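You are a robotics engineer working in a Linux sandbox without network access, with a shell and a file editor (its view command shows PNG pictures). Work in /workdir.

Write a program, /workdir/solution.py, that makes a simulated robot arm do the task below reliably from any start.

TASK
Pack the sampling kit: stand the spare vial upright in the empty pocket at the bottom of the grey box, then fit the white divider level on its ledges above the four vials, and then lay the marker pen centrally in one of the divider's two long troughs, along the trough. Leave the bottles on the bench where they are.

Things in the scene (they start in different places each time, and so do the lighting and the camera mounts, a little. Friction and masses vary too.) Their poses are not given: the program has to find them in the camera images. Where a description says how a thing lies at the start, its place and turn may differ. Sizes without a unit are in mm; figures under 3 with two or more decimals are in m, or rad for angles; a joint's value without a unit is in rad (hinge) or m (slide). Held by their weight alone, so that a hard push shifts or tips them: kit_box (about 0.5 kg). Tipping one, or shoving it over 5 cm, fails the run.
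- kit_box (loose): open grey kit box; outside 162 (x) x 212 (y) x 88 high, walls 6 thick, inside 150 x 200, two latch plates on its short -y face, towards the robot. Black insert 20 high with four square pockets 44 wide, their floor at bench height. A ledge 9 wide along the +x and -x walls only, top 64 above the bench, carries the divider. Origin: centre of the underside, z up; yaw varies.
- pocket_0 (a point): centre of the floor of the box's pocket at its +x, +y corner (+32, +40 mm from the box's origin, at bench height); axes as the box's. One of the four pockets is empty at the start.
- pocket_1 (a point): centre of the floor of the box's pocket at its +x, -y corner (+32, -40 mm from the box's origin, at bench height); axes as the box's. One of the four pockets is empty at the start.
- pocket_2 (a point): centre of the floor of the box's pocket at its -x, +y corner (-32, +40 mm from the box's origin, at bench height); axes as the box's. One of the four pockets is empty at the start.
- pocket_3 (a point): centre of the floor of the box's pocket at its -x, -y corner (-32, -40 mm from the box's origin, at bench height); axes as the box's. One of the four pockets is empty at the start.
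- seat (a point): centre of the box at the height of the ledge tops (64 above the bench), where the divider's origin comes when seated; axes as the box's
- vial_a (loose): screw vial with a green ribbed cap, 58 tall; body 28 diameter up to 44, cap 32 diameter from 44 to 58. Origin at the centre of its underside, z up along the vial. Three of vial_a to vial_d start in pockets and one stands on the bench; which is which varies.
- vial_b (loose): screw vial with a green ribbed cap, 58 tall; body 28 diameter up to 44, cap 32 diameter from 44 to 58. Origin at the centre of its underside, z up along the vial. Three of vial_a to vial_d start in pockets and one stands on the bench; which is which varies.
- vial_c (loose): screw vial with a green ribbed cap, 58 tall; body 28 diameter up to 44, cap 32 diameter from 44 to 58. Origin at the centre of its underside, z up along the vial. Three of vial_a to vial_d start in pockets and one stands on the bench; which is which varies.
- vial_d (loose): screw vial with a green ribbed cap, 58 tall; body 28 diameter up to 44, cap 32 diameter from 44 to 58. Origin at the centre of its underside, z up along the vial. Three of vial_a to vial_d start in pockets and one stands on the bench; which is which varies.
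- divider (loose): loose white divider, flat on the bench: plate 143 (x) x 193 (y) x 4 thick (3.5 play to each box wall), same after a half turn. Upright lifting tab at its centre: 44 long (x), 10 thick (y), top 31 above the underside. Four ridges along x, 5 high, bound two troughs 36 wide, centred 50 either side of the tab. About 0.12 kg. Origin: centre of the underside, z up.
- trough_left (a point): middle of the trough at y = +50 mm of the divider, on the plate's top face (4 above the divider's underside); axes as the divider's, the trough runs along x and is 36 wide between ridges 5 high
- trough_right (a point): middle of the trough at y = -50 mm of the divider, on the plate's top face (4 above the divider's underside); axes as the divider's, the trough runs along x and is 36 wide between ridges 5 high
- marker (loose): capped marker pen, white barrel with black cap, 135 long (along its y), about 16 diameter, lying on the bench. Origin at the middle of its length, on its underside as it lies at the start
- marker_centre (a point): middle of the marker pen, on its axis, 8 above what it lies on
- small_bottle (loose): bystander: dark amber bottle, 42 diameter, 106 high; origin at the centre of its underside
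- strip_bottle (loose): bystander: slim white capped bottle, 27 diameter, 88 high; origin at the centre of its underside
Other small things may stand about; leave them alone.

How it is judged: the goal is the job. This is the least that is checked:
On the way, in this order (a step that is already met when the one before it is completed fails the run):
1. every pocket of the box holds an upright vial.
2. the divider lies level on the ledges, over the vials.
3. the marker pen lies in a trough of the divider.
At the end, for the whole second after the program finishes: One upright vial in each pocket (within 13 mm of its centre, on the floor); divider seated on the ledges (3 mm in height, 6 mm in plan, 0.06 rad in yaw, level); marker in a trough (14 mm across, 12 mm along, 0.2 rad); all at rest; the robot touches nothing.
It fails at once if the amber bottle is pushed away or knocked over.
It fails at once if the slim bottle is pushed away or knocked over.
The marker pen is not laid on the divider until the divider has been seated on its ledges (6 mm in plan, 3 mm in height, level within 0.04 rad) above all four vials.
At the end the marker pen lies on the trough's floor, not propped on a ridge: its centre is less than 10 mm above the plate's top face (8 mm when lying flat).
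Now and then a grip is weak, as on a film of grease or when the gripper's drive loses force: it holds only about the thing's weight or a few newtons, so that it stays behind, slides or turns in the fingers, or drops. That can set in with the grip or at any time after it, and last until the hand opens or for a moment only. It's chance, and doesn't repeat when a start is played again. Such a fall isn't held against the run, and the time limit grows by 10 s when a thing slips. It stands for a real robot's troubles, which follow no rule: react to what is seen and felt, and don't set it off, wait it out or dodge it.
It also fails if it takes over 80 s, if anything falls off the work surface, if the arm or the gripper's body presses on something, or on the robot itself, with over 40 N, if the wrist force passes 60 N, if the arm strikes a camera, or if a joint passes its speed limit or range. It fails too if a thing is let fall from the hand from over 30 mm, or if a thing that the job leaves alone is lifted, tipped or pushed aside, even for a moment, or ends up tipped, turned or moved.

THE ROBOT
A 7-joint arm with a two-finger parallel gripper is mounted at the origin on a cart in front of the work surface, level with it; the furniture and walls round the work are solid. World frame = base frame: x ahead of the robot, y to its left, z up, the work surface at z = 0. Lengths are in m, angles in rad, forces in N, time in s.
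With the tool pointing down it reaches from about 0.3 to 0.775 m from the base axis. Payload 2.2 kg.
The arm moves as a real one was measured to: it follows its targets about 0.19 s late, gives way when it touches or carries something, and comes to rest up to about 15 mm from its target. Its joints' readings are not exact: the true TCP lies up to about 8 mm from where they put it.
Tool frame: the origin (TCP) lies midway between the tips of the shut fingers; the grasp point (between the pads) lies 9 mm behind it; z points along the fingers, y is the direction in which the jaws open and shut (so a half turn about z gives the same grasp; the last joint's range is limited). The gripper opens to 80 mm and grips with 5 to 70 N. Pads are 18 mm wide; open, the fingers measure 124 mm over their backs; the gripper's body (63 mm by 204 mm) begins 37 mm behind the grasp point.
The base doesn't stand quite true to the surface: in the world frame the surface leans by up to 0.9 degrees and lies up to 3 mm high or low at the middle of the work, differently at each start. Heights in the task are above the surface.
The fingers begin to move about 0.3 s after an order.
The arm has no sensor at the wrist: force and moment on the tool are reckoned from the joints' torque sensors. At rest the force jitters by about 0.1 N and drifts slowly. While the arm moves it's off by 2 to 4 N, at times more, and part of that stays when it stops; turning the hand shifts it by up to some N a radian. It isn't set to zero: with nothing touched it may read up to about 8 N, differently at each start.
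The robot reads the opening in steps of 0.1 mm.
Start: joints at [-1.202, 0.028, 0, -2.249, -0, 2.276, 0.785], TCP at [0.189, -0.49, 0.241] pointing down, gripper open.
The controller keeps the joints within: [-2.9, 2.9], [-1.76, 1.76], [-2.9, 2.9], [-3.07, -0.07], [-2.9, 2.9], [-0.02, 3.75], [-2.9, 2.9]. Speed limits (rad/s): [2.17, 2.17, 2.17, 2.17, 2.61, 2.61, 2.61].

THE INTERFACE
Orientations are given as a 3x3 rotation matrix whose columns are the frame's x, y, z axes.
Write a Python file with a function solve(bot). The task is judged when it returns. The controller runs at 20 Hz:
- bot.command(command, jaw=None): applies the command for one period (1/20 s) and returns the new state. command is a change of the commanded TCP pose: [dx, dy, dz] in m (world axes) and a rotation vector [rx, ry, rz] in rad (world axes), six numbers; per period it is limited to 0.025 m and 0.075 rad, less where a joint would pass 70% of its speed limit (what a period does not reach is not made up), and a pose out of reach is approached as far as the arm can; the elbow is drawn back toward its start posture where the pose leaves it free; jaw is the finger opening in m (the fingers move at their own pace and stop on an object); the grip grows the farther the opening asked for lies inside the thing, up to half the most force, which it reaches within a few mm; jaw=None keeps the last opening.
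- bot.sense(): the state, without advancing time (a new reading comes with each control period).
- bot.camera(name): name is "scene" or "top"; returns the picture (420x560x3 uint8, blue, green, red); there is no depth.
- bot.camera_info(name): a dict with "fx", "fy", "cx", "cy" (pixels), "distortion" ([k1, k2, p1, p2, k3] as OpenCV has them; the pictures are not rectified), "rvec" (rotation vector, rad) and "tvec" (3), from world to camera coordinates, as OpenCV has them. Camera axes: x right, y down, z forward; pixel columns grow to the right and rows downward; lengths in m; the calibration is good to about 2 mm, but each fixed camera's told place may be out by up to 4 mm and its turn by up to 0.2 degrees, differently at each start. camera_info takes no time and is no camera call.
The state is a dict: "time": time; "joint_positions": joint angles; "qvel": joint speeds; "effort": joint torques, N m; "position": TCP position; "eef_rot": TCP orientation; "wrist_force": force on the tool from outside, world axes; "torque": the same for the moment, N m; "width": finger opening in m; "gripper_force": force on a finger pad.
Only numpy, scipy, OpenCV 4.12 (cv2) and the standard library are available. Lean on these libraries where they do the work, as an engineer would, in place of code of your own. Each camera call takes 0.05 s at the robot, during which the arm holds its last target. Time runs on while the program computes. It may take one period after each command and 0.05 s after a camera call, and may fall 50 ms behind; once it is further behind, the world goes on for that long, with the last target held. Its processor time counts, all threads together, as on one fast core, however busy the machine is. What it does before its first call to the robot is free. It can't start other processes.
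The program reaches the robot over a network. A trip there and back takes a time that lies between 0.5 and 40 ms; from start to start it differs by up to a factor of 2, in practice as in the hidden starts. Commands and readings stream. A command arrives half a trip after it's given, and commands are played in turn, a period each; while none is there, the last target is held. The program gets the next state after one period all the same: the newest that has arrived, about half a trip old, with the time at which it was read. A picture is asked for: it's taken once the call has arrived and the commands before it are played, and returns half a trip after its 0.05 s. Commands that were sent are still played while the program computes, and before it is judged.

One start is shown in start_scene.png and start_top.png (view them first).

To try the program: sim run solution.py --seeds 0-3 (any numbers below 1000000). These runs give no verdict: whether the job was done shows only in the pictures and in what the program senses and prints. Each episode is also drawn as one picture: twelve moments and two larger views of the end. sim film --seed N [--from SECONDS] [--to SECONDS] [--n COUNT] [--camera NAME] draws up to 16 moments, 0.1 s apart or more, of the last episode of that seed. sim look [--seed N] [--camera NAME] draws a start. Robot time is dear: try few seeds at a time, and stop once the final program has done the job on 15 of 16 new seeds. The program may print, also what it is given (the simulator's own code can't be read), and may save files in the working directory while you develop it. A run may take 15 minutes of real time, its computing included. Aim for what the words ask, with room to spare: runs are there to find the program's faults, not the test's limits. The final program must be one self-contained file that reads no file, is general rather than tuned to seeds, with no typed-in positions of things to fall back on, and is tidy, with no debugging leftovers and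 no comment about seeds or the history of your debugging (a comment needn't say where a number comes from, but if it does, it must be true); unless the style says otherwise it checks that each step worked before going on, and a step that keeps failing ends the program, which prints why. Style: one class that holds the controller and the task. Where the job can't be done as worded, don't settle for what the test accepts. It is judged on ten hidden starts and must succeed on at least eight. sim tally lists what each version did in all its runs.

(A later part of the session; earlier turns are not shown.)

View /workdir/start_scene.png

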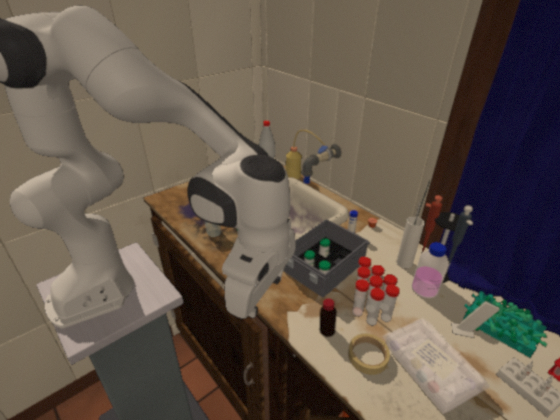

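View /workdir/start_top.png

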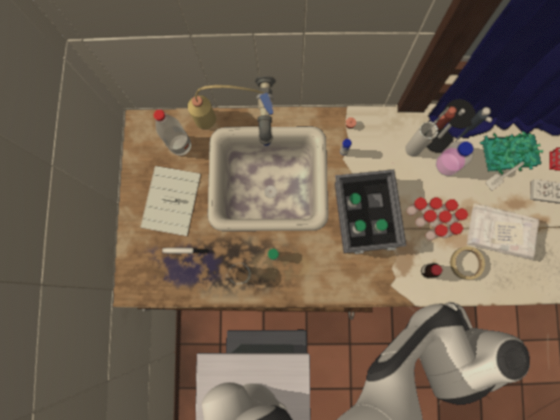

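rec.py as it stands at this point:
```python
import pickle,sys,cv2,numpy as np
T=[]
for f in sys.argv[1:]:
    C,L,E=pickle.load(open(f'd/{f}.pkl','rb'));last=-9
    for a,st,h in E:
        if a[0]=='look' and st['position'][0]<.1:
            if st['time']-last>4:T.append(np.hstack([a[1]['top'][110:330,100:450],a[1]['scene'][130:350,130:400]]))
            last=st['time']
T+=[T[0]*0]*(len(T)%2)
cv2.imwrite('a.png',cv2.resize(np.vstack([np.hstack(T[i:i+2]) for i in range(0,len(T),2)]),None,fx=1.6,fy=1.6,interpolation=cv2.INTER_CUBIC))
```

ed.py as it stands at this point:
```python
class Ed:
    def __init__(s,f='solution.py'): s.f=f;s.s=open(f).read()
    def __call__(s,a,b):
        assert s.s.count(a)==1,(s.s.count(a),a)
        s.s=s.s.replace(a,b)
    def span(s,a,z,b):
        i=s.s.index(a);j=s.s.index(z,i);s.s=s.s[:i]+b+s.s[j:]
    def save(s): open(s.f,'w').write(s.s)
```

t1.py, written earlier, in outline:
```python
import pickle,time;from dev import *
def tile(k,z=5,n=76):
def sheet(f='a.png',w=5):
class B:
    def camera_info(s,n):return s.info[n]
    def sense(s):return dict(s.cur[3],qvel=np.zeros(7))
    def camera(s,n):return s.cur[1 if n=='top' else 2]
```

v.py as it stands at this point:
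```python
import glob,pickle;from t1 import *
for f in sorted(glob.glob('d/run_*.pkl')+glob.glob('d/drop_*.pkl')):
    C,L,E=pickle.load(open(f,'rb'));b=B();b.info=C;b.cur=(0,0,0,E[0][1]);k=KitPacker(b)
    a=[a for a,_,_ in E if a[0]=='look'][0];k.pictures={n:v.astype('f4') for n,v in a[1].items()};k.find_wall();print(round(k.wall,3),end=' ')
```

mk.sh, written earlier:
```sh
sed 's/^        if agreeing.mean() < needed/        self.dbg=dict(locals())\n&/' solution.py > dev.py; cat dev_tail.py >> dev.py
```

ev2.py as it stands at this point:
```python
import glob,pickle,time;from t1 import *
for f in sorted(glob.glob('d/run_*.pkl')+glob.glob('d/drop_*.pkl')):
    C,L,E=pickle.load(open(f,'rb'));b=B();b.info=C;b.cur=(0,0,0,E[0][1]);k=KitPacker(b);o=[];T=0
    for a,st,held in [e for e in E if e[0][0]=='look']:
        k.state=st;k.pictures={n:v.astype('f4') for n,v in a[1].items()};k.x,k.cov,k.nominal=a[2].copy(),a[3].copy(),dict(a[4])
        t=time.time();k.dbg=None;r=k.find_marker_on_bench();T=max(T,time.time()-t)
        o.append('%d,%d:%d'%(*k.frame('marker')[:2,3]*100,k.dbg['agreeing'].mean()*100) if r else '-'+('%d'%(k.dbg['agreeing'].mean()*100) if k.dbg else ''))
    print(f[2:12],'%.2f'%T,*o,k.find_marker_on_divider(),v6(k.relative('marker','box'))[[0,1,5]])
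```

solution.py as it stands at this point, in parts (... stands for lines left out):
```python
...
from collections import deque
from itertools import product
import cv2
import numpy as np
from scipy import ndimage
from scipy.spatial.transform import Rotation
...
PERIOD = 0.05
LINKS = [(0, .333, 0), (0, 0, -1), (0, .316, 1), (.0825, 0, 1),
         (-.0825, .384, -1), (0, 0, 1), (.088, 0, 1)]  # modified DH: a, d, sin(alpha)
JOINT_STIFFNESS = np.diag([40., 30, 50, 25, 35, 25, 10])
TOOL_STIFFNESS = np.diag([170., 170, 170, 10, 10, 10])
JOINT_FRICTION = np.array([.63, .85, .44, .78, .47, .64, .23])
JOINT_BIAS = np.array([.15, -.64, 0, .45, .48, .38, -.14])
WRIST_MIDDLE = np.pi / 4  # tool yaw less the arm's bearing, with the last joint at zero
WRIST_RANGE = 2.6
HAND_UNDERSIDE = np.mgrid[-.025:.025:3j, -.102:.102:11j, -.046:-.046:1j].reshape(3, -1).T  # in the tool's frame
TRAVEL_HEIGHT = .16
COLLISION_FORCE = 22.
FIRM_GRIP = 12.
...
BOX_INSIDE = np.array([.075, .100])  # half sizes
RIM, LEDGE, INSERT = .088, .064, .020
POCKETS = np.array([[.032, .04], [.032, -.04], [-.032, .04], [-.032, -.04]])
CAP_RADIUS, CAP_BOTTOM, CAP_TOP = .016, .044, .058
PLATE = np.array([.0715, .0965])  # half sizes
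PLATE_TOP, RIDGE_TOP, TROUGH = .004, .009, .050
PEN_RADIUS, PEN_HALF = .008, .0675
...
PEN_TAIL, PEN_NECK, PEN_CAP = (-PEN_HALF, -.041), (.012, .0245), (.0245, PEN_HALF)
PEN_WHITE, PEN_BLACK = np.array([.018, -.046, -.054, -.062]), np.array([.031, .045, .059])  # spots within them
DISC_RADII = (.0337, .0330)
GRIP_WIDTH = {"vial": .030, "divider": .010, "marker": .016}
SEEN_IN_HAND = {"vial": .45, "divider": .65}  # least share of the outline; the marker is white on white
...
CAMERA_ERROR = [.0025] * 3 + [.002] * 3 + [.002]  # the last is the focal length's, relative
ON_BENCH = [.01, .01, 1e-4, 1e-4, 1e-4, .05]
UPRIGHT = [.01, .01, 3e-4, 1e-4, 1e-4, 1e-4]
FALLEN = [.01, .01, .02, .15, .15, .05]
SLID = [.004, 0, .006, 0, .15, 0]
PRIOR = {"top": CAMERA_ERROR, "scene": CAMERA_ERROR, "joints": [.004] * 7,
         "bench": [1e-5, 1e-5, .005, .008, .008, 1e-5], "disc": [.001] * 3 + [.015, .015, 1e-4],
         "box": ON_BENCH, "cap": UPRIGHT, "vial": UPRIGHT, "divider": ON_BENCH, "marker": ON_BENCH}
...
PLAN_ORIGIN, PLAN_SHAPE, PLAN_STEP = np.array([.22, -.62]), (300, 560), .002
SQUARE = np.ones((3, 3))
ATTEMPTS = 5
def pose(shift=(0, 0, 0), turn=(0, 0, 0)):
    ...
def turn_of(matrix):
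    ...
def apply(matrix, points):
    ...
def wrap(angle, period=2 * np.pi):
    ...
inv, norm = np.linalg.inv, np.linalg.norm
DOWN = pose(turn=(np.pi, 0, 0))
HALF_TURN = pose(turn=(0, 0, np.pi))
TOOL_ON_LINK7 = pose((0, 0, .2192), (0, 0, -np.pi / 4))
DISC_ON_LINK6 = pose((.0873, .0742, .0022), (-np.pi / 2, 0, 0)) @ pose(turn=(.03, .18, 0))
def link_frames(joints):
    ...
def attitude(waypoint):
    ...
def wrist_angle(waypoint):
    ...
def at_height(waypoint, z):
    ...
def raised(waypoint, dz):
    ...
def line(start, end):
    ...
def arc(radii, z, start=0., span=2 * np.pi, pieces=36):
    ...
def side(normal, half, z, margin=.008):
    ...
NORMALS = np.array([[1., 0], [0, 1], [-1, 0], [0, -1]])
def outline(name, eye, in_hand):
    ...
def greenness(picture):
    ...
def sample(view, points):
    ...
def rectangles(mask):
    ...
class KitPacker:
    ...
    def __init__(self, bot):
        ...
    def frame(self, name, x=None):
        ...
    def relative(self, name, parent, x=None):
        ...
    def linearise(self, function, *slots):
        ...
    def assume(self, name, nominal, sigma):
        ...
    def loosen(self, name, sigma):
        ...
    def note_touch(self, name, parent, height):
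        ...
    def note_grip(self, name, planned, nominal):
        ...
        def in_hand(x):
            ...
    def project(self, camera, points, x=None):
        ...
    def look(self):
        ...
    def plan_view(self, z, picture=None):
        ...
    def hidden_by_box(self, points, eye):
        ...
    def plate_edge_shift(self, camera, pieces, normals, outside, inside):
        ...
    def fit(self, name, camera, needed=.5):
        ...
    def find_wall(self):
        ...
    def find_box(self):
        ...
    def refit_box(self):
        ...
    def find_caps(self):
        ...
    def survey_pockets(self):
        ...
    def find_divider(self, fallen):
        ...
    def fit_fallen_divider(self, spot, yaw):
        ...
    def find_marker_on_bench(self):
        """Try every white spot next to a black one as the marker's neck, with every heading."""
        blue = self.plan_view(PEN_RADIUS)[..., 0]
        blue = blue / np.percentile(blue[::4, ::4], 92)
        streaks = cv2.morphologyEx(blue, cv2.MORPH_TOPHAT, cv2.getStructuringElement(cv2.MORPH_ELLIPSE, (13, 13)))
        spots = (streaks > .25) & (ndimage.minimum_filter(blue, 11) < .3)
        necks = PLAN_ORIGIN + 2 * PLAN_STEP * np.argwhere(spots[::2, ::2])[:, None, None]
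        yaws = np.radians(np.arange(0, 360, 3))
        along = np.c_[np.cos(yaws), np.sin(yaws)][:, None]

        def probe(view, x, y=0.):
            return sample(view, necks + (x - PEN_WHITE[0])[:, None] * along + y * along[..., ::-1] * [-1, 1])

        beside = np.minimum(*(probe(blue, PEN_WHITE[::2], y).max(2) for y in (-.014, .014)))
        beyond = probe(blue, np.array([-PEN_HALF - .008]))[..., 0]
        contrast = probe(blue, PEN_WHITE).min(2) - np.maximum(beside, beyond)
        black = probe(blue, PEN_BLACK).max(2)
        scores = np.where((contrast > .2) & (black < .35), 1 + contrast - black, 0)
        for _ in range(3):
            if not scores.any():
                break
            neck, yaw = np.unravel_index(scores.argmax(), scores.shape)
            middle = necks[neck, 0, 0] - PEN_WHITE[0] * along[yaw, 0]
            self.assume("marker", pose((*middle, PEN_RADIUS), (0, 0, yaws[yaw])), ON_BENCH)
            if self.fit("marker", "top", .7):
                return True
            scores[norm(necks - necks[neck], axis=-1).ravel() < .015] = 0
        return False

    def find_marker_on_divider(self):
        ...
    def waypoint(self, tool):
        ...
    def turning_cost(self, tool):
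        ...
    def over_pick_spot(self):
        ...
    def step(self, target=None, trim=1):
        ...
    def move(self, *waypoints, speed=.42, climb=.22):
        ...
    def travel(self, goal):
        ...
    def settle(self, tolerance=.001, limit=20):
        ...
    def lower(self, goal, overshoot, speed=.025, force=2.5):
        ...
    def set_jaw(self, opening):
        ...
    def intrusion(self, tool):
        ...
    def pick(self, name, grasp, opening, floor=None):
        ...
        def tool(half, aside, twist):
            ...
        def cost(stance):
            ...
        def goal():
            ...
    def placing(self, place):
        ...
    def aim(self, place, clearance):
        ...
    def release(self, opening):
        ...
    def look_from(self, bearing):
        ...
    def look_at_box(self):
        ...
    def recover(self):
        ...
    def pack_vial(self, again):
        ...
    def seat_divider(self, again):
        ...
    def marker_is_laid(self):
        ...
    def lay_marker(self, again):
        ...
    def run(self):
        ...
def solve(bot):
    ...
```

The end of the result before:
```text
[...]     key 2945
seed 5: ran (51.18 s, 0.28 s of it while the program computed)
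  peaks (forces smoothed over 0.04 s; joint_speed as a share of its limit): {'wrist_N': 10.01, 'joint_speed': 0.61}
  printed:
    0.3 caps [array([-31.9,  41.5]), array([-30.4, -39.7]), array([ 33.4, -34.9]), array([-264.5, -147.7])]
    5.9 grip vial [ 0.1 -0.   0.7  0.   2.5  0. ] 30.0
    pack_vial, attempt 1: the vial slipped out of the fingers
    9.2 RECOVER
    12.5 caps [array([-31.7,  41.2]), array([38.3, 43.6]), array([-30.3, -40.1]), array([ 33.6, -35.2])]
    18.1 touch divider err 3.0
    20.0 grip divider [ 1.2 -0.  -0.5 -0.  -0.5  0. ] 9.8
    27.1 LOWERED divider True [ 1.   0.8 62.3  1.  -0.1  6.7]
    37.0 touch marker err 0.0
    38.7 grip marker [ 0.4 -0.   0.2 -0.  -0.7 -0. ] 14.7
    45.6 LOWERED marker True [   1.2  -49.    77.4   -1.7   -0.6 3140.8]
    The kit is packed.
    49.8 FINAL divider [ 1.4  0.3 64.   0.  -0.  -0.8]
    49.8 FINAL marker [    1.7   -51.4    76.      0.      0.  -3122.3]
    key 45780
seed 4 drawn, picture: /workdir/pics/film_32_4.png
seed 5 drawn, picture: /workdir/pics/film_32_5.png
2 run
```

```bash
cd /workdir; python3 rec.py drop_2945
```

View /workdir/a.png

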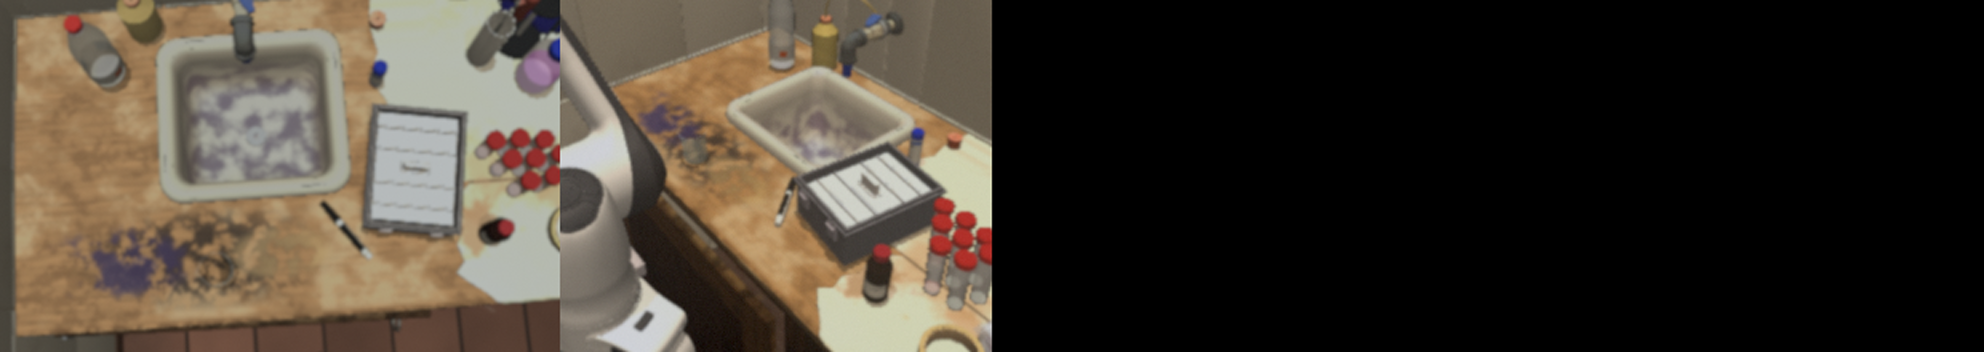

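```bash
cd /workdir; sed -i 's/^        scores = np.where((contrast > .2)/        self.c=(np.where(black<.35,contrast,0).max())\n&/' dev.py; sed "s/\*100) if r else '-'+/*100)+'(%.2f)'%k.c if r else '-(%.2f)'%k.c+/" ev2.py > ev3.py; python3 ev3.py | cut -c1-260
```

```text
drop_2945. 0.03 36,20:100(0.42) 36,20:100(0.37) 37,20:100(0.40) -(0.18) -(0.13) 37,20:100(0.41) 37,20:100(0.41) -(0.15) -(0.24)50 -(0.15) -(0.14) -(0.15) -(0.14) False [-236.3 -570.2   -0. ]
drop_31716 0.04 42,31:96(0.26) 42,31:92(0.39) 42,32:92(0.37) 42,32:92(0.38) 42,32:92(0.33) 42,32:92(0.32) -(0.32)46 42,32:92(0.27) 42,32:96(0.26) 42,32:92(0.26) -(0.12) -(0.24)50 -(0.11) True [  0.  -49.2 -18.8]
drop_45780 0.03 45,32:100(0.50) 45,32:100(0.48) 45,32:100(0.49) -(0.18) 45,32:100(0.49) 45,32:100(0.49) 45,32:100(0.48) -(0.18) -(0.33)42 -(0.19) True [    1.8   -51.3 -3121.5]
drop_57603 0.02 36,25:100(0.43) 35,25:100(0.42) 35,25:100(0.43) -(0.11) -(0.17) 35,25:100(0.42) 35,25:100(0.42) 35,25:100(0.43) 35,25:100(0.43) -(0.17) -(0.26)42 -(0.16) True [  -2.1  -52.  3130.9]
drop_72885 0.03 37,25:96(0.47) 37,25:96(0.42) 37,25:96(0.44) -(0.12) -(0.10) 37,25:96(0.48) 37,25:96(0.48) -(0.08) -(0.11) -(0.22)42 -(0.11) True [ -1.8 -50.9  41.5]
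drop_89150 0.02 48,18:100(0.44) 49,17:100(0.44) 49,17:100(0.45) 49,17:100(0.43) 49,17:100(0.43) 49,17:100(0.44) 49,17:100(0.44) -(0.15) 49,17:96(0.44) 49,17:100(0.43) 49,17:100(0.44) -(0.13) -(0.11) 48,15:100(0.35) -(0.11) -(0.11) -(0.11) True [  -2.6  -49.9 3
run_24791. 0.01 38,27:100(0.42) 38,27:100(0.42) 39,27:100(0.44) -(0.07) -(0.06) 38,27:100(0.44) 38,27:100(0.44) -(0.00) -(0.00) -(0.00) -(0.00) True [   -0.7   -49.6 -3137.4]
run_28009. 0.03 41,18:100(0.47) 41,18:75(0.46) 41,18:92(0.46) -(0.21)28 -(0.19) 41,18:96(0.44) 41,18:96(0.45) -(0.18) -(0.17) -(0.18) -(0.18) True [ -4.4 -49.    4.7]
run_2945.p 0.03 36,20:100(0.42) 37,20:100(0.41) 37,20:100(0.41) -(0.17) -(0.13) 37,20:100(0.40) 37,20:100(0.41) -(0.13) -(0.18) 37,20:100(0.43) -(0.15) -(0.26)35 -(0.13) True [    1.4   -47.9 -3136. ]
run_31716. 0.04 42,31:96(0.26) -(0.40)22 42,32:92(0.23) 42,32:92(0.37) -(0.37)31 42,32:92(0.27) 42,32:92(0.26) 42,32:96(0.26) -(0.19) -(0.22)47 -(0.11) -(0.11) -(0.11) -(0.11) True [  0.8 -46.8 -14.4]
run_45780. 0.03 45,32:100(0.50) 45,32:100(0.52) 45,32:100(0.51) 45,32:100(0.50) -(0.18) 45,32:100(0.48) 45,32:100(0.49) 45,32:100(0.48) -(0.20) -(0.36)35 45,32:100(0.49) -(0.20) -(0.37)42 -(0.20)46 True [    3.    -51.3 -3127.8]
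run_48823. 0.01 41,16:100(0.47) 41,16:96(0.46) 41,16:100(0.44) -(0.08) -(0.07) 41,16:100(0.45) 41,16:100(0.45) -(0.08) -(0.07) -(0.07) -(0.07) -(0.08) -(0.07) -(0.07) -(0.06) True [   59.8   -80.8 -1771.6]
run_57603. 0.03 36,25:100(0.43) 35,25:100(0.45) 35,25:100(0.42) -(0.11) -(0.12) 35,25:100(0.43) 35,25:100(0.43) -(0.11) -(0.33)39 -(0.17) -(0.12) True [  -0.1  -49.7 3129.6]
run_61415. 0.03 38,19:100(0.48) 39,19:100(0.48) 39,19:100(0.46) -(0.20)35 -(0.20) 39,19:100(0.47) 39,19:100(0.47) -(0.20)39 -(0.22)57 -(0.22)28 -(0.20) True [   -1.1   -51.  -3141.5]
run_65225. 0.03 41,21:100(0.52) 40,21:100(0.50) 41,21:100(0.49) -(0.19) -(0.25)39 40,21:100(0.49) -(0.26)35 40,21:100(0.50) 40,21:100(0.49) -(0.14) -(0.13) -(0.13) -(0.14) -(0.12) True [   2.4  -51.  3139.4]
run_78432. 0.02 37,30:100(0.47) 37,30:100(0.43) 37,30:100(0.47) -(0.09) -(0.10) 37,30:100(0.48) 37,30:100(0.48) 37,30:100(0.48) -(0.14) -(0.15) -(0.09) -(0.15) -(0.15) -(0.15) -(0.15) True [    1.2   -49.8 -3125.2]
run_82118. 0.03 39,15:92(0.56) 39,15:96(0.60) 39,15:100(0.61) -(0.19) -(0.34)42 39,15:92(0.62) 39,15:96(0.62) -(0.19) 39,15:100(0.61) 39,15:96(0.61) -(0.14) -(0.14) -(0.19) True [   3.8  -56.1 3130.1]
run_96760. 0.03 35,27:100(0.45) 35,27:96(0.44) 35,27:96(0.47) -(0.26)31 -(0.21)38 34,27:100(0.46) 34,27:100(0.45) -(0.13) -(0.18) -(0.29)35 -(0.12) True [  1.4 -49.   22.3]
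```

```bash
cd /workdir; python3 - <<'E'
from ed import Ed
R=Ed()
R("(streaks > .25) &","(streaks > .2) &")
R('''        contrast = probe(blue, PEN_WHITE).min(2) - np.maximum(beside, beyond)
''','''        white = probe(blue, PEN_WHITE)
''')
R('''        scores = np.where((contrast > .2) & (black < .35), 1 + contrast - black, 0)
        for _ in range(3):''','''        plausible = (white.min(2) > beside + .05) & (white.mean(2) > beside + .15) & (black < .35)
        scores = plausible * (2 + white.min(2) + white.mean(2) - beside - beyond / 2 - black)
        for _ in range(4):''')
R.save()
E
sh mk.sh; python3 ev2.py; sim run drop.py --seeds 4 > o2.txt; grep -v -e 'fit ' o2.txt | tail -16
```

```text
drop_2945. 0.05 36,20:100 36,20:100 37,20:100 -32 -32 37,20:100 37,20:100 -25 -25 -32 -39 -39 -39 False [  228.8    71.4 -2764.6]
drop_31716 0.07 42,31:96 42,31:92 42,32:92 42,32:92 42,32:92 42,32:92 -25 42,32:92 42,32:96 42,32:92 -25 -25 -32 True [  0.  -49.2 -18.8]
drop_45780 0.05 45,32:100 45,32:100 45,32:100 -35 45,32:100 45,32:100 45,32:100 -28 -46 -35 True [    1.8   -51.3 -3121.5]
drop_57603 0.06 36,25:100 35,25:100 35,25:100 -42 -28 35,25:100 35,25:100 35,25:100 35,25:100 -32 -32 -25 True [  -2.1  -52.  3130.9]
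drop_72885 0.04 37,25:96 37,25:100 37,25:96 -39 -42 37,25:96 37,25:96 -28 -28 -28 -35 True [ -1.8 -50.9  41.5]
drop_89150 0.04 48,18:100 49,17:100 49,17:100 49,17:100 49,17:100 49,17:100 49,17:100 -28 49,17:96 49,17:100 49,17:100 49,17:92 -28 48,15:100 -28 -25 -25 True [  -2.6  -49.9 3133.7]
run_24791. 0.03 38,27:100 38,27:100 39,27:100 -17 -21 38,27:100 38,27:100 38,27:71 -17 -32 -21 True [   -0.7   -49.6 -3137.4]
run_28009. 0.05 41,18:100 41,18:75 41,18:92 -28 -32 41,18:96 41,18:96 -28 -28 -32 -25 True [ -4.4 -49.    4.7]
run_2945.p 0.05 36,20:100 37,20:100 37,20:100 -46 -42 37,20:100 37,20:100 -28 -32 37,20:100 -25 -35 -32 True [    1.4   -47.9 -3136. ]
run_31716. 0.09 42,31:96 42,32:92 42,32:92 42,32:92 -28 42,32:92 42,32:92 42,32:96 -32 -39 -42 -42 -28 -28 True [  0.8 -46.8 -14.4]
run_45780. 0.05 45,32:100 45,32:100 45,32:100 45,32:100 -33 45,32:100 45,32:100 45,32:100 -28 -39 45,32:100 -28 -46 -46 True [    3.    -51.3 -3127.8]
run_48823. 0.03 41,16:100 41,16:96 41,16:100 -35 -35 41,16:96 41,16:100 -42 -32 -35 -35 -35 -32 -28 -35 True [   59.8   -80.8 -1771.6]
run_57603. 0.04 36,25:100 35,25:100 35,25:100 -50 -28 35,25:100 35,25:100 -53 -28 -35 -25 True [  -0.1  -49.7 3129.6]
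run_61415. 0.06 38,19:100 39,19:100 39,19:100 -39 -39 39,19:100 39,19:100 -42 -28 -28 -42 True [   -1.1   -51.  -3141.5]
run_65225. 0.06 41,21:100 40,21:100 41,21:100 -32 -46 40,21:100 -39 40,21:100 40,21:100 -28 -25 -28 -28 -28 True [   2.4  -51.  3139.4]
run_78432. 0.04 37,30:100 37,30:100 37,30:100 -39 -25 37,30:100 37,30:100 37,30:100 -35 -25 -39 -39 -39 -25 -25 True [    1.2   -49.8 -3125.2]
run_82118. 0.05 39,15:92 39,15:96 39,15:100 -42 -32 39,15:92 39,15:96 -28 39,15:100 39,15:96 -53 -28 -21 True [   3.8  -56.1 3130.1]
run_96760. 0.07 35,27:100 35,27:96 35,27:96 -32 -35 34,27:100 34,27:100 -39 -32 -35 -35 True [  1.4 -49.   22.3]
    40.8 grip marker [ 0.6 -0.  -0.  -0.  -0.4 -0. ] 14.7
    lay_marker, attempt 1: the marker slipped out of the fingers
    43.2 RECOVER
    lay_marker, attempt 2: the marker is not to be seen
    46.0 RECOVER
    lay_marker, attempt 3: the marker is not to be seen
    48.0 RECOVER
    lay_marker, attempt 4: the marker is not to be seen
    49.5 RECOVER
    lay_marker, attempt 5: the marker is not to be seen
    Giving up: lay_marker keeps failing.
    50.9 FINAL divider [ 0.9  2.  64.  -0.  -0.   1.5]
    50.9 FINAL marker [  259.6   299.7     8.     -0.     -0.  -2974. ]
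    key 2945
seed 4 drawn, picture: /workdir/pics/film_33_4.png
1 run
```

```bash
cd /workdir; cat > v.py <<'E'
import pickle;from t1 import *
C,L,E=pickle.load(open('d/drop_2945.pkl','rb'));b=B();b.info=C;b.cur=(0,0,0,E[0][1]);k=KitPacker(b)
a=[a for a,_,_ in E if a[0]=='look'][-1];k.pictures={n:v.astype('f4') for n,v in a[1].items()};k.x,k.cov,k.nominal=a[2:5]
f=k.fit
def fit(*a):
    r=f(*a);tile(k);print(k.frame('marker')[:2,3]*1e3,r);return r
k.fit=fit;k.find_marker_on_bench()
v=k.plan_view(.008);print(np.percentile(v[::4,::4,0],92));v=v[55:135,170:250];TT.append(cv2.resize(v,(380,380),interpolation=cv2.INTER_CUBIC).clip(0,255).astype('u1'));sheet()
print(v[8:72:2,12:68:2,0].astype(int))
E
python3 v.py
```

View /workdir/a.png

```text
[ 587.8 -537.6] 0.0
[ 568. -630.] 0.0
[ 555.8 -565.6] 0.0
[ 776. -634.] 0.0
174.0
[[106 109 109 110 112 115 117 116 111 105 100  97  94  94  96 101 108 114 118 119 119 118 118 119 119 119 118 115]
 [109 112 113 114 114 116 117 114 111 108 103  98  96  93  93  97 103 111 115 116 116 116 116 117 119 119 117 113]
 [115 116 119 117 117 117 117 116 114 111 105 100  96  91  90  92  98 104 109 111 113 115 115 115 118 118 115 109]
 [117 118 119 118 118 118 117 117 116 113 109 103  97  91  89  90  95 101 105 108 110 113 115 115 116 115 111 104]
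 [117 118 118 118 118 118 118 116 116 112 108 107 100  95  91  90  95 100 104 106 109 113 114 114 114 113 110 102]
 [115 116 117 117 117 116 115 112 111 109 108 106 102  97  93  92  94  99 101 104 108 111 111 111 112 111 107 100]
 [110 113 115 116 115 113 111 110 108 107 106 103 101  99  97  95  97  99 102 104 107 109 109 110 111 109 105  98]
 [105 109 117 127 123 111 109 108 107 105 103 100 100 100 101 100 103 105 107 109 111 111 111 112 112 110 106 100]
 [ 98 108 130 155 150 124 107 104 103  99  98  99  99 100 101 103 107 110 112 113 114 114 113 113 112 109 105 103]
 [ 90 105 136 168 170 147 119 100  95  95  96  98 100 102 104 108 111 114 113 114 113 113 112 111 111 108 104 103]
 [ 88  99 122 152 170 168 142 106  94  97 101 104 106 107 110 113 115 114 114 114 113 113 113 112 110 107 105 102]
 [ 91  98 109 132 157 165 140  96  84  99 107 109 109 110 111 112 113 113 112 111 112 112 112 112 110 107 105 102]
 [ 92  96 102 114 132 132 101  60  61  86 104 108 107 107 107 108 108 107 106 106 108 110 111 111 109 106 106 102]
 [ 90  94  97 102 108  98  67  36  38  61  88 104 107 106 107 107 107 105 104 104 107 109 109 109 106 104 104 100]
 [ 91  93  94  95  98  96  79  52  33  39  67  95 108 110 112 113 110 106 104 104 107 108 107 106 103 101 100  99]
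 [ 93  94  94  96  98 102  98  77  48  30  46  76 104 114 117 117 113 110 106 105 105 105 104 102  99  98  98  97]
 [ 91  94  96  99 102 104 107 100  74  40  32  55  90 112 119 118 116 114 109 106 104 102 100  98  96  95  96  96]
 [ 79  88  93  98 101 105 110 108  93  63  35  36  67 100 116 120 118 117 113 108 102  98  95  92  92  92  94  95]
 [ 68  77  84  92  96 101 110 112 105  83  50  31  43  72 103 117 119 118 115 109 102  97  94  91  90  91  91  93]
 [ 61  64  71  79  81  89 102 112 112  96  70  43  32  47  84 107 116 117 114 109 103  99  96  92  90  89  90  90]
 [ 58  57  59  64  67  76  89 107 115 107  89  65  41  33  57  86 106 115 113 107 104 101  98  94  91  88  87  87]
 [ 63  61  59  59  61  68  79 101 114 111 100  86  64  40  37  59  92 110 111 106 104 103 102 100  96  90  88  87]
 [ 87  86  83  76  69  68  78 102 114 111 105 100  89  63  41  54  87 105 109 108 108 107 108 106 100  93  87  86]
 [ 93  93  92  86  84  82  87 107 114 111 107 106 102  86  71  95 123 121 110 110 112 112 112 110 104  96  88  85]
 [ 91  97  96  88  86  85  89 106 111 109 108 107 106 101 107 143 161 143 109 105 113 113 113 111 106  97  89  85]
 [114 113 105  95  88  83  86 100 106 106 106 106 107 108 121 150 154 124  82  84 104 109 110 109 106  97  91  88]
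 [166 152 121 102  89  81  83  94 101 102 103 105 108 109 113 116 104  74  46  56  84 101 106 107 104  99  95  91]
 [184 167 126 105  89  80  83  93  99 101 103 108 111 111 108  94  67  40  28  35  63  89 103 106 108 105 100  96]
 [184 165 121 100  88  79  85  97 103 107 110 112 114 114 112 104  84  54  33  27  43  75 101 110 115 112 107 101]
 [184 161 113  94  84  78  88 101 108 113 115 116 116 115 115 114 106  80  50  31  33  56  87 111 118 117 114 108]
 [183 158 111  93  84  78  90 103 110 116 116 116 116 115 113 112 112 100  75  45  30  36  65  97 115 119 117 113]
 [179 154 109  92  84  78  91 104 111 115 117 118 118 115 111 111 113 111  98  71  44  29  42  75 105 117 117 114]]
```

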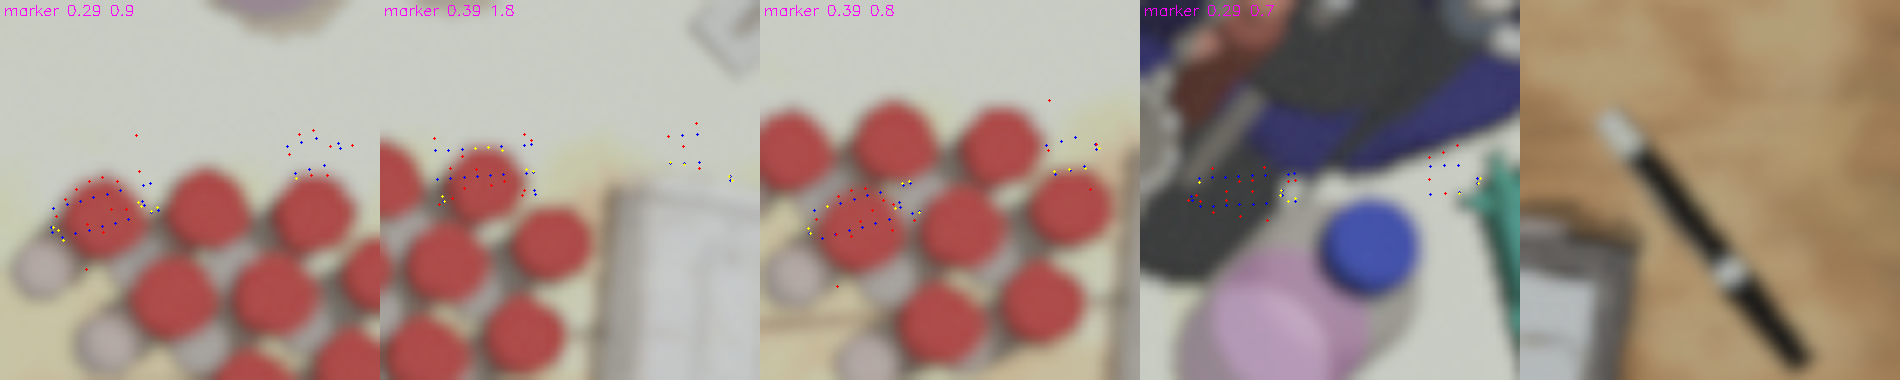

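```bash
cd /workdir; python3 - <<'E'
from ed import Ed
R=Ed()
R('''        blue = self.plan_view(PEN_RADIUS)[..., 0]
        blue = blue / np.percentile(blue[::4, ::4], 92)
''','''        view = self.plan_view(PEN_RADIUS)
        view /= np.percentile(view[::4, ::4], 92, axis=(0, 1))
        blue, value = view[..., 0].copy(), view.max(2)
''')
R("ndimage.minimum_filter(blue, 11) < .3)","ndimage.minimum_filter(value, 13) < .4)")
R.span("        def probe(view, x, y=0.)","        for _ in range(4):",'''        def probe(layer, *xs):
            return sample(layer, necks + (np.array(xs) - PEN_WHITE[0])[:, None] * along)

        white, black = probe(streaks, *PEN_WHITE).min(2), probe(value, *PEN_BLACK).max(2)
        beyond = probe(streaks, -PEN_HALF - .008)[..., 0]
        scores = ((white > .12) & (black < .4)) * (1 + white - beyond / 2 - black)
''')
R("        for _ in range(4):\n            if not scores","        for _ in range(6):\n            if not scores")
R.save()
E
sh mk.sh; cat > ev2.py <<'E'
import glob,pickle,time;from t1 import *
for f in sorted(glob.glob('d/run_*.pkl')+glob.glob('d/drop_*.pkl')):
    C,L,E=pickle.load(open(f,'rb'));b=B();b.info=C;b.cur=(0,0,0,E[0][1]);k=KitPacker(b);o=[];T=0;S=[];F=k.fit
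    def fit(*a): r=F(*a);S.append(k.dbg['agreeing'].mean()*100);return r
    k.fit=fit
    for a,st,held in [e for e in E if e[0][0]=='look']:
        k.state=st;k.pictures={n:v.astype('f4') for n,v in a[1].items()};k.x,k.cov,k.nominal=a[2].copy(),a[3].copy(),dict(a[4])
        t=time.time();S.clear();r=k.find_marker_on_bench();T=max(T,time.time()-t)
        o.append('%d,%d:%d#%d'%(*k.frame('marker')[:2,3]*100,S[-1],len(S)) if r else '-%d'%max(S+[0]))
    print(f[2:12],'%.2f'%T,*o)
E
python3 ev2.py
```

```text
drop_2945. 0.07 36,20:100#1 36,20:100#1 37,20:100#1 -53 -64 37,20:100#1 37,20:100#1 -32 -32 42,-20:100#2 42,-20:100#2 42,-20:100#2 42,-20:100#2
drop_31716 0.10 42,31:96#1 42,31:92#1 42,32:92#1 42,32:92#1 42,32:92#1 42,32:92#1 -44 42,32:92#1 42,32:96#1 42,32:92#1 -46 -37 -39
drop_45780 0.05 45,32:100#1 45,32:100#1 45,32:100#1 -46 45,32:100#1 45,32:100#1 45,32:100#1 -35 -28 -28
drop_57603 0.04 36,25:100#1 35,25:100#1 35,25:100#1 -32 -32 35,25:100#1 35,25:100#1 35,25:100#1 35,25:100#1 -35 -28 -32
drop_72885 0.04 37,25:96#1 37,25:96#1 37,25:96#1 -53 -35 37,25:96#1 37,25:96#1 -64 -32 -46 -42
drop_89150 0.04 48,18:100#1 49,17:100#1 49,17:100#1 49,17:100#1 49,17:100#1 49,17:100#1 49,17:100#1 49,17:85#2 49,17:96#1 49,17:100#1 49,17:100#1 49,17:89#1 -42 48,15:100#1 -39 -39 -42
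run_24791. 0.05 38,27:100#1 38,27:100#1 39,27:100#1 -52 -46 38,27:100#1 38,27:100#1 -21 -42 -21 -25
run_28009. 0.05 41,18:100#1 41,18:75#1 41,18:92#1 -42 -50 41,18:96#1 41,18:96#1 -35 -35 -39 -35
run_2945.p 0.05 36,20:100#1 37,20:100#1 37,20:100#1 -53 -53 37,20:100#1 37,20:100#1 -28 -25 37,20:100#1 -50 -42 -28
run_31716. 0.07 42,31:96#1 42,32:92#1 42,32:92#1 42,32:92#1 -40 42,32:92#1 42,32:92#1 42,32:96#1 -42 -50 -50 -46 -42 -35
run_45780. 0.05 45,32:100#1 45,32:100#1 45,32:100#1 45,32:100#1 -44 45,32:100#1 45,32:100#1 45,32:100#1 -32 -47 45,32:100#1 -32 -57 -35
run_48823. 0.04 41,16:100#1 41,16:96#1 41,16:100#1 -42 -50 41,16:100#1 41,16:100#1 -32 -35 -46 -46 -42 -39 -42 -39
run_57603. 0.04 36,25:100#1 35,25:100#1 35,25:100#1 -35 -25 35,25:100#1 35,25:100#1 -28 -32 -35 -39
run_61415. 0.05 38,19:100#1 39,19:100#1 39,19:100#1 -52 -52 39,19:100#1 39,19:100#1 -39 -35 -50 -39
run_65225. 0.05 41,21:100#1 40,21:100#1 41,21:100#1 -53 -46 40,21:100#1 -60 40,21:100#1 40,21:100#1 -39 -39 -40 -35 -35
run_78432. 0.04 37,30:100#1 37,30:100#1 37,30:100#1 -45 -50 37,30:100#1 37,30:100#1 37,30:100#1 -50 -46 -53 -46 -50 -50 -46
run_82118. 0.04 39,15:92#1 39,15:100#1 39,15:100#1 -46 -42 39,15:92#1 39,15:96#1 -50 39,15:100#1 39,15:96#1 -35 -37 -32
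run_96760. 0.05 35,27:100#1 35,27:96#1 35,27:96#1 -45 -44 34,27:100#1 34,27:100#1 -53 -50 -42 -57
```

```bash
cd /workdir; sed -i 's/self.fit("marker", "top", .7)/self.fit("marker", "top", .77)/' solution.py; sh mk.sh; sim run drop.py --seeds 4 > o2.txt; grep -v -e 'fit ' o2.txt | grep -v caps
```

```bash
cd /workdir; awk 'length>120{print FILENAME": "FNR}' solution.py; sed -n '/# ---- Motion/,$p' solution.py
```

```text
seed 4: ran (88.58 s, 0.53 s of it while the program computed)
  peaks (forces smoothed over 0.04 s; joint_speed as a share of its limit): {'wrist_N': 14.11, 'joint_speed': 0.58}
  printed:
    6.4 grip vial [-0.4 -0.   0.3  0.   1.9 -0. ] 29.5
    12.6 LOWERED vial True [31.3 39.4 -0.2  2.8 -0.4 -0.5]
    21.8 touch divider err 0.9
    23.6 grip divider [ 0.4  0.  -0.8 -0.   0.   0. ] 9.8
    30.9 LOWERED divider True [-0.8  0.6 64.5  0.5 -0.5  4.7]
    39.4 touch marker err 0.7
    41.1 grip marker [ 0.9 -0.  -0.3 -0.  -0.1 -0. ] 14.7
    lay_marker, attempt 1: the marker slipped out of the fingers
    43.4 RECOVER
    51.1 touch marker err 0.4
    53.0 grip marker [-1.9  0.  -1.1  0.   2.3  0. ] 14.9
    59.3 LOWERED marker True [  0.6 -45.3  86.    6.4  -0.3  -0.9]
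    lay_marker, attempt 2: the marker does not go down into the trough
    59.3 RECOVER
    63.4 LOWERED marker True [-107.4 -115.3   16.3   -0.4   -3.6 1261.9]
    72.4 touch marker err 0.5
    lay_marker, attempt 3: the fingers got no firm grip on the marker
    74.2 RECOVER
    lay_marker, attempt 4: the fingers did not get round the marker
    81.0 RECOVER
    lay_marker, attempt 5: the fingers did not get round the marker
    Giving up: lay_marker keeps failing.
    87.2 FINAL divider [ 0.7  1.9 64.  -0.   0.   2.9]
    87.2 FINAL marker [ -56.8 -115.9   76.    -0.     0.  1648.8]
    key 2945
seed 4 drawn, picture: /workdir/pics/film_34_4.png
1 run
```

```text
    # ---- Motion ----

    def waypoint(self, tool):
        """The waypoint that brings the tool to a world pose, given the joint offsets' effect where it is now."""
        true, read = self.frame("tool"), self.frame("tool", np.zeros_like(self.x))
        rotation = read[:3, :3] @ true[:3, :3].T @ (tool @ DOWN)[:3, :3]
        waypoint = np.r_[(tool + read - true)[:3, 3], Rotation.from_matrix(rotation).as_euler("ZYX")]
        waypoint[3] += wrist_angle(waypoint) - wrap(wrist_angle(waypoint))
        return waypoint

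    def turning_cost(self, tool):
        waypoint = self.waypoint(tool)
        return abs(waypoint[3] - self.target[3]) + 10 * (abs(wrist_angle(waypoint)) > WRIST_RANGE)

    def over_pick_spot(self):
        return norm((self.target - self.picked_at)[:2]) < .015

    def step(self, target=None, trim=1):
        """One control period: the target, plus the joints' friction fed forward, plus the integrated error."""
        previous = self.target
        self.target = previous if target is None else target
        self.recent.append(self.target)
        links = link_frames(self.state["joint_positions"])
        axes = links[:, :3, 2]
        jacobian = np.c_[np.cross(axes, self.state["position"] - links[:, :3, 3]), axes].T
        to_joints = np.linalg.pinv(jacobian)
        motion = np.r_[(self.target - previous)[:3], turn_of(attitude(self.target) @ attitude(previous).T)]
        self.sliding += to_joints @ motion / .002
        self.calm = self.calm + 1 if norm(motion * [1, 1, 1, .2, .2, .2]) < .07 * PERIOD else 0
        if self.calm > 12:
            self.trim += .1 * trim * self.error
            stuck = abs(self.state["qvel"]) < .003
            self.sliding += stuck * np.clip(to_joints @ (trim * self.error) / .02, -.2, .2)
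        self.sliding = np.clip(self.sliding, -1, 1)
        stiffness = JOINT_STIFFNESS + jacobian.T @ TOOL_STIFFNESS @ jacobian
        lead = self.trim + jacobian @ np.linalg.solve(stiffness, JOINT_FRICTION * self.sliding + JOINT_BIAS)

        shift = self.target[:3] + lead[:3] - self.sent[0]
        turn = turn_of(cv2.Rodrigues(lead[3:])[0] @ attitude(self.target) @ self.sent[1].T)
        shift, turn = shift / max(1, norm(shift) / .0249), turn / max(1, norm(turn) / .0749)
        self.sent = (self.sent[0] + shift, cv2.Rodrigues(turn)[0] @ self.sent[1])
        self.state = self.bot.command(np.r_[shift, turn], self.jaw)

        due = np.mean(list(self.recent)[:-1], 0)  # where the lagging arm should be by now
        self.error = np.r_[due[:3] - self.state["position"], turn_of(attitude(due) @ self.state["eef_rot"].T)]
        self.forces.append(self.state["wrist_force"])
        if self.held and self.state["width"] < .6 * GRIP_WIDTH[self.held]:
            name, self.held = self.held, None
            raise RuntimeError(f"the {name} slipped out of the fingers")
        if self.held and self.state["gripper_force"] < FIRM_GRIP and motion[2] > 0 and self.over_pick_spot():
            raise RuntimeError(f"the grip on the {self.held} went weak")
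        load = min(norm(self.forces[k] - self.free_force) for k in (-1, -2))
        if load > COLLISION_FORCE and not (motion[2] > 0 and norm(motion[:2]) < 1e-6):
            raise RuntimeError("the hand ran into something")

    def move(self, *waypoints, speed=.42, climb=.22):
        """Pass through the waypoints, rounding the corners. Returns before the lagging arm has arrived."""
        path = np.array([self.target, *waypoints])
        legs = np.diff(path, axis=0)
        durations = np.max([norm(legs[:, :3], axis=1) / speed, abs(legs[:, 2]) / climb,
                            norm(legs[:, 3:], axis=1) / 1.25, abs(np.diff(wrist_angle(path.T))) / 1.5], 0)
        times = np.r_[0, np.cumsum(durations + 1e-6)]
        ticks = np.arange(-3 * PERIOD, times[-1] + 5 * PERIOD, PERIOD)
        targets = np.array([np.interp(ticks, times, axis) for axis in path.T]).T
        for target in ndimage.uniform_filter1d(targets, 9, axis=0, mode="nearest"):
            self.step(target)

    def travel(self, goal):
        """Up, across and down to goal, keeping clear of the tall things at the back of the bench."""
        start, end = (at_height(point, max(point[2], TRAVEL_HEIGHT)) for point in (self.target, goal))
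        middle = (start + end) / 2
        if norm((end - start)[:2]) > .35:
            middle[:2] *= np.clip(norm(middle[:2]), .43, .5) / norm(middle[:2])
        self.move(start, middle, end, goal)

    def settle(self, tolerance=.001, limit=20):
        for count in range(limit):
            self.step()
            if count >= 4 and norm(self.error * [1, 1, 1, .08, .08, .08]) < tolerance:
                break

    def lower(self, goal, overshoot, speed=.025, force=2.5):
        """Sink to goal and up to overshoot beyond it. Stop on a contact, and return whether there was one."""
        path = np.linspace(self.target[2], goal[2] - overshoot,
                           int(max(self.target[2] - goal[2] + overshoot, 0) / (speed * PERIOD)) + 2)
        for z in np.r_[path[1:], [path[-1]] * 6]:
            self.step(at_height(goal, z), trim=np.array([1, 1, .5, 1, 1, 1]))
            lift = np.array(self.forces)[:, 2]
            push = lift[-2:].mean() - np.median(lift[:-4])
            if push > force + 4 or (push > force and self.error[2] < -.0025):
                self.target = at_height(goal, self.state["position"][2])
                self.recent.extend([self.target] * 8)
                return True
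        return False

    def set_jaw(self, opening):
        """Move the fingers and wait until they have stopped."""
        self.jaw, widths = opening, []
        while len(widths) < 10 or (np.ptp(widths[-3:]) > .0003 and len(widths) < 40):
            self.step(trim=0)
            widths.append(self.state["width"])

    def intrusion(self, tool):
        """How far the hand's body, at this pose of the tool, would come too near the wall or the box."""
        hand = apply(tool, HAND_UNDERSIDE)
        in_box = apply(inv(self.frame("box")), hand)
        into_box = (BOX_INSIDE + .018 - abs(in_box[:, :2])).min(1) * (in_box[:, 2] < RIM)
        return max(0, into_box.max(), hand[:, 1].max() + .01 - self.wall)

    def pick(self, name, grasp, opening, floor=None):
        """Grip a thing with the tool at grasp, after feeling for the floor if given; both in the thing's frame.

        Where room is short the hand stands aside or askew, opened wider, and sweeps the thing in as it closes.
        """
        def tool(half, aside, twist):
            return self.frame(name) @ grasp @ pose(turn=(0, 0, half + twist)) @ pose((0, aside, 0))

        def cost(stance):
            _, aside, twist = stance
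            return (3000 * self.intrusion(tool(*stance)) + self.turning_cost(tool(*stance))
                    + 50 * abs(aside) + 5 * abs(twist))

        twists = np.linspace(-.9, .9, 7) if name == "marker" else [0]
        half, aside, twist = min(product((0, np.pi), np.linspace(-.02, .02, 5), twists), key=cost)

        def goal():
            return self.waypoint(tool(half, aside, twist))

        self.jaw = min(opening + 2 * abs(aside) + .035 * abs(twist), .08)
        self.travel(raised(goal(), .036))
        self.look()
        self.move(raised(goal(), .024))
        if self.lower(goal(), 0 if floor is None else .015):
            if floor is None or self.relative("tool", name)[2, 3] > floor + .008:
                raise RuntimeError(f"the fingers did not get round the {name}")
            self.note_touch("tool", name, floor)
            self.move(goal())
        self.settle(.0015, 10)
        self.set_jaw(0.)
        if abs(self.state["width"] - GRIP_WIDTH[name]) > .006 or self.state["gripper_force"] < FIRM_GRIP:
            raise RuntimeError(f"the fingers got no firm grip on the {name}")
        self.note_grip(name, *(inv(tool(half, *offsets)) @ self.frame(name) for offsets in ((aside, twist), (0, 0))))
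        self.picked_at = self.target

    def placing(self, place):
        """The waypoint that brings the held thing to place in the box, or to its nearer half turn."""
        tools = [self.frame("box") @ place @ turn @ self.relative("tool", self.held) for turn in (np.eye(4), HALF_TURN)]
        return self.waypoint(min(tools, key=self.turning_cost))

    def aim(self, place, clearance):
        """Carry the held thing to above place, see how it sits in the fingers, and line it up."""
        hover = raised(self.placing(place), clearance)
        if norm((hover - self.target)[:2]) > .03:
            self.travel(hover)
        else:
            self.move(at_height(self.target, hover[2]), hover)
        self.settle(.0025, 14)
        self.look()
        needed = SEEN_IN_HAND.get(self.held)
        if needed and not self.fit(self.held, "scene", needed):
            self.loosen(self.held, SLID)
            self.fit(self.held, "scene", needed)
        self.move(raised(self.placing(place), clearance - .005))
        self.settle(.0015, 14)

    def release(self, opening):
        """Let go, and leave straight upward."""
        self.held = None
        self.set_jaw(opening)
        self.move(raised(self.target, .02), climb=.06)

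    def look_from(self, bearing):
        """Swing the arm to a bearing from its base, where it hides nothing of interest, and look."""
        yaw = bearing + WRIST_MIDDLE + np.clip(self.target[3] - bearing - WRIST_MIDDLE, -1.2, 1.2)
        self.travel(np.array([.44 * np.cos(bearing), .44 * np.sin(bearing), TRAVEL_HEIGHT, yaw, 0, 0]))
        self.look()

    def look_at_box(self):
        x, y = self.frame("box")[:2, 3]
        self.look_from(np.arctan2(y, x) + .65)

    def recover(self):
        """Put back what is still held, and get the arm out of both cameras' way."""
        if self.held:
            above = raised(self.picked_at, .035)
            if not self.over_pick_spot():
                self.move(raised(self.target, .02))
                self.travel(above)
            elif self.target[2] > above[2]:
                self.move(above)
            self.lower(self.picked_at, .002)
            self.release(GRIP_WIDTH[self.held] + .02)
        else:
            self.move(raised(self.target, .02))
        self.jaw = min(self.state["width"] + .015, .08)
        self.look_from(-np.pi / 2)

    # ---- The task ----

    def pack_vial(self, again):
        self.find_box()
        empty, strays = self.survey_pockets()
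        if again and not empty:
            return
        if len(empty) != 1 or len(strays) != 1:
            raise RuntimeError(f"{len(empty)} empty pockets and {len(strays)} spare vials are to be seen")
        self.assume("vial", pose(strays[0], turn_of(self.relative("box", "bench"))), UPRIGHT)
        if not self.fit("vial", "top", .75):
            raise RuntimeError("the vial is not upright")
        self.pick("vial", pose((0, 0, CAP_BOTTOM + .001)) @ DOWN, .06)
        place = pose((*empty[0], 0))
        for _ in range(3):
            self.aim(place, INSERT + .022)
            self.lower(self.placing(place), .008, .03)
            if self.relative("vial", "box")[2, 3] < INSERT - .007:
                break
            self.loosen("vial", SLID)
        else:
            raise RuntimeError("the vial does not go into its pocket")
        self.release(.046)
        self.look_at_box()
        self.refit_box()
        if self.survey_pockets()[0]:
            raise RuntimeError("a pocket is still without an upright vial")

    def seat_divider(self, again):
        if again:
            self.refit_box()
        self.find_divider(again)
        self.pick("divider", pose((0, 0, RIDGE_TOP + .002)) @ DOWN, .05, RIDGE_TOP)
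        place = pose((0, 0, LEDGE))
        for _ in range(3):
            self.aim(place, RIM - LEDGE + .024)
            self.lower(self.placing(place), .01, .03)
            if self.relative("divider", "box")[2, 3] < LEDGE + .009:
                break
            self.loosen("divider", SLID)
        else:
            raise RuntimeError("the divider catches on the box")
        self.release(.03)
        self.look()
        self.marker_seen = self.find_marker_on_bench()
        self.look_at_box()
        self.assume("divider", self.relative("box", "bench") @ place, [.003, .003, 1e-4, 1e-4, 1e-4, .03])
        if not self.fit("divider", "top", .6) or abs(self.relative("divider", "box")[:2, 3]).max() > .007:
            raise RuntimeError("the divider does not lie on its ledges")

    def marker_is_laid(self):
        marker = self.relative("marker", "divider")
        return abs(marker[0, 3]) < .009 and abs(abs(marker[1, 3]) - TROUGH) < .0125 and abs(marker[1, 0]) < .16

    def lay_marker(self, again):
        if again:
            in_box = self.find_marker_on_divider()
            if in_box and self.marker_is_laid():
                return
            self.marker_seen = in_box or self.find_marker_on_bench()
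            self.loosen("marker", [0, 0, .005, 0, 0, 0])
        if not self.marker_seen:
            raise RuntimeError("the marker is not to be seen")
        self.pick("marker", pose((0, 0, .003 - PEN_RADIUS)) @ DOWN, .036, -PEN_RADIUS)
        # The marker is nearly as long as the box is wide, so it goes between the trough's middle and the box's.
        middle = apply(self.relative("divider", "box"), (0, -TROUGH, 0))
        place = pose((middle[0] / 2, middle[1], LEDGE + PLATE_TOP + PEN_RADIUS))
        self.aim(place, .04)
        self.lower(self.placing(place), .003, force=5)
        if self.relative("marker", "box")[2, 3] > place[2, 3] + .01:
            raise RuntimeError("the marker does not go down into the trough")
        self.move(raised(self.target, .001))
        self.release(.026)
        self.look_at_box()
        if not (self.find_marker_on_divider() and self.marker_is_laid()):
            raise RuntimeError("the marker does not lie in the trough")

    def run(self):
        self.look()
        self.first_picture = self.pictures["top"]
        self.find_wall()
        for step in (self.pack_vial, self.seat_divider, self.lay_marker):
            for attempt in range(ATTEMPTS):
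                try:
                    if attempt:
                        self.recover()
                    step(again=attempt > 0)
                    break
                except RuntimeError as error:
                    print(f"{step.__name__}, attempt {attempt + 1}: {error}")
            else:
                print(f"Giving up: {step.__name__} keeps failing.")
                return
        print("The kit is packed.")


def solve(bot):
    KitPacker(bot).run()
```

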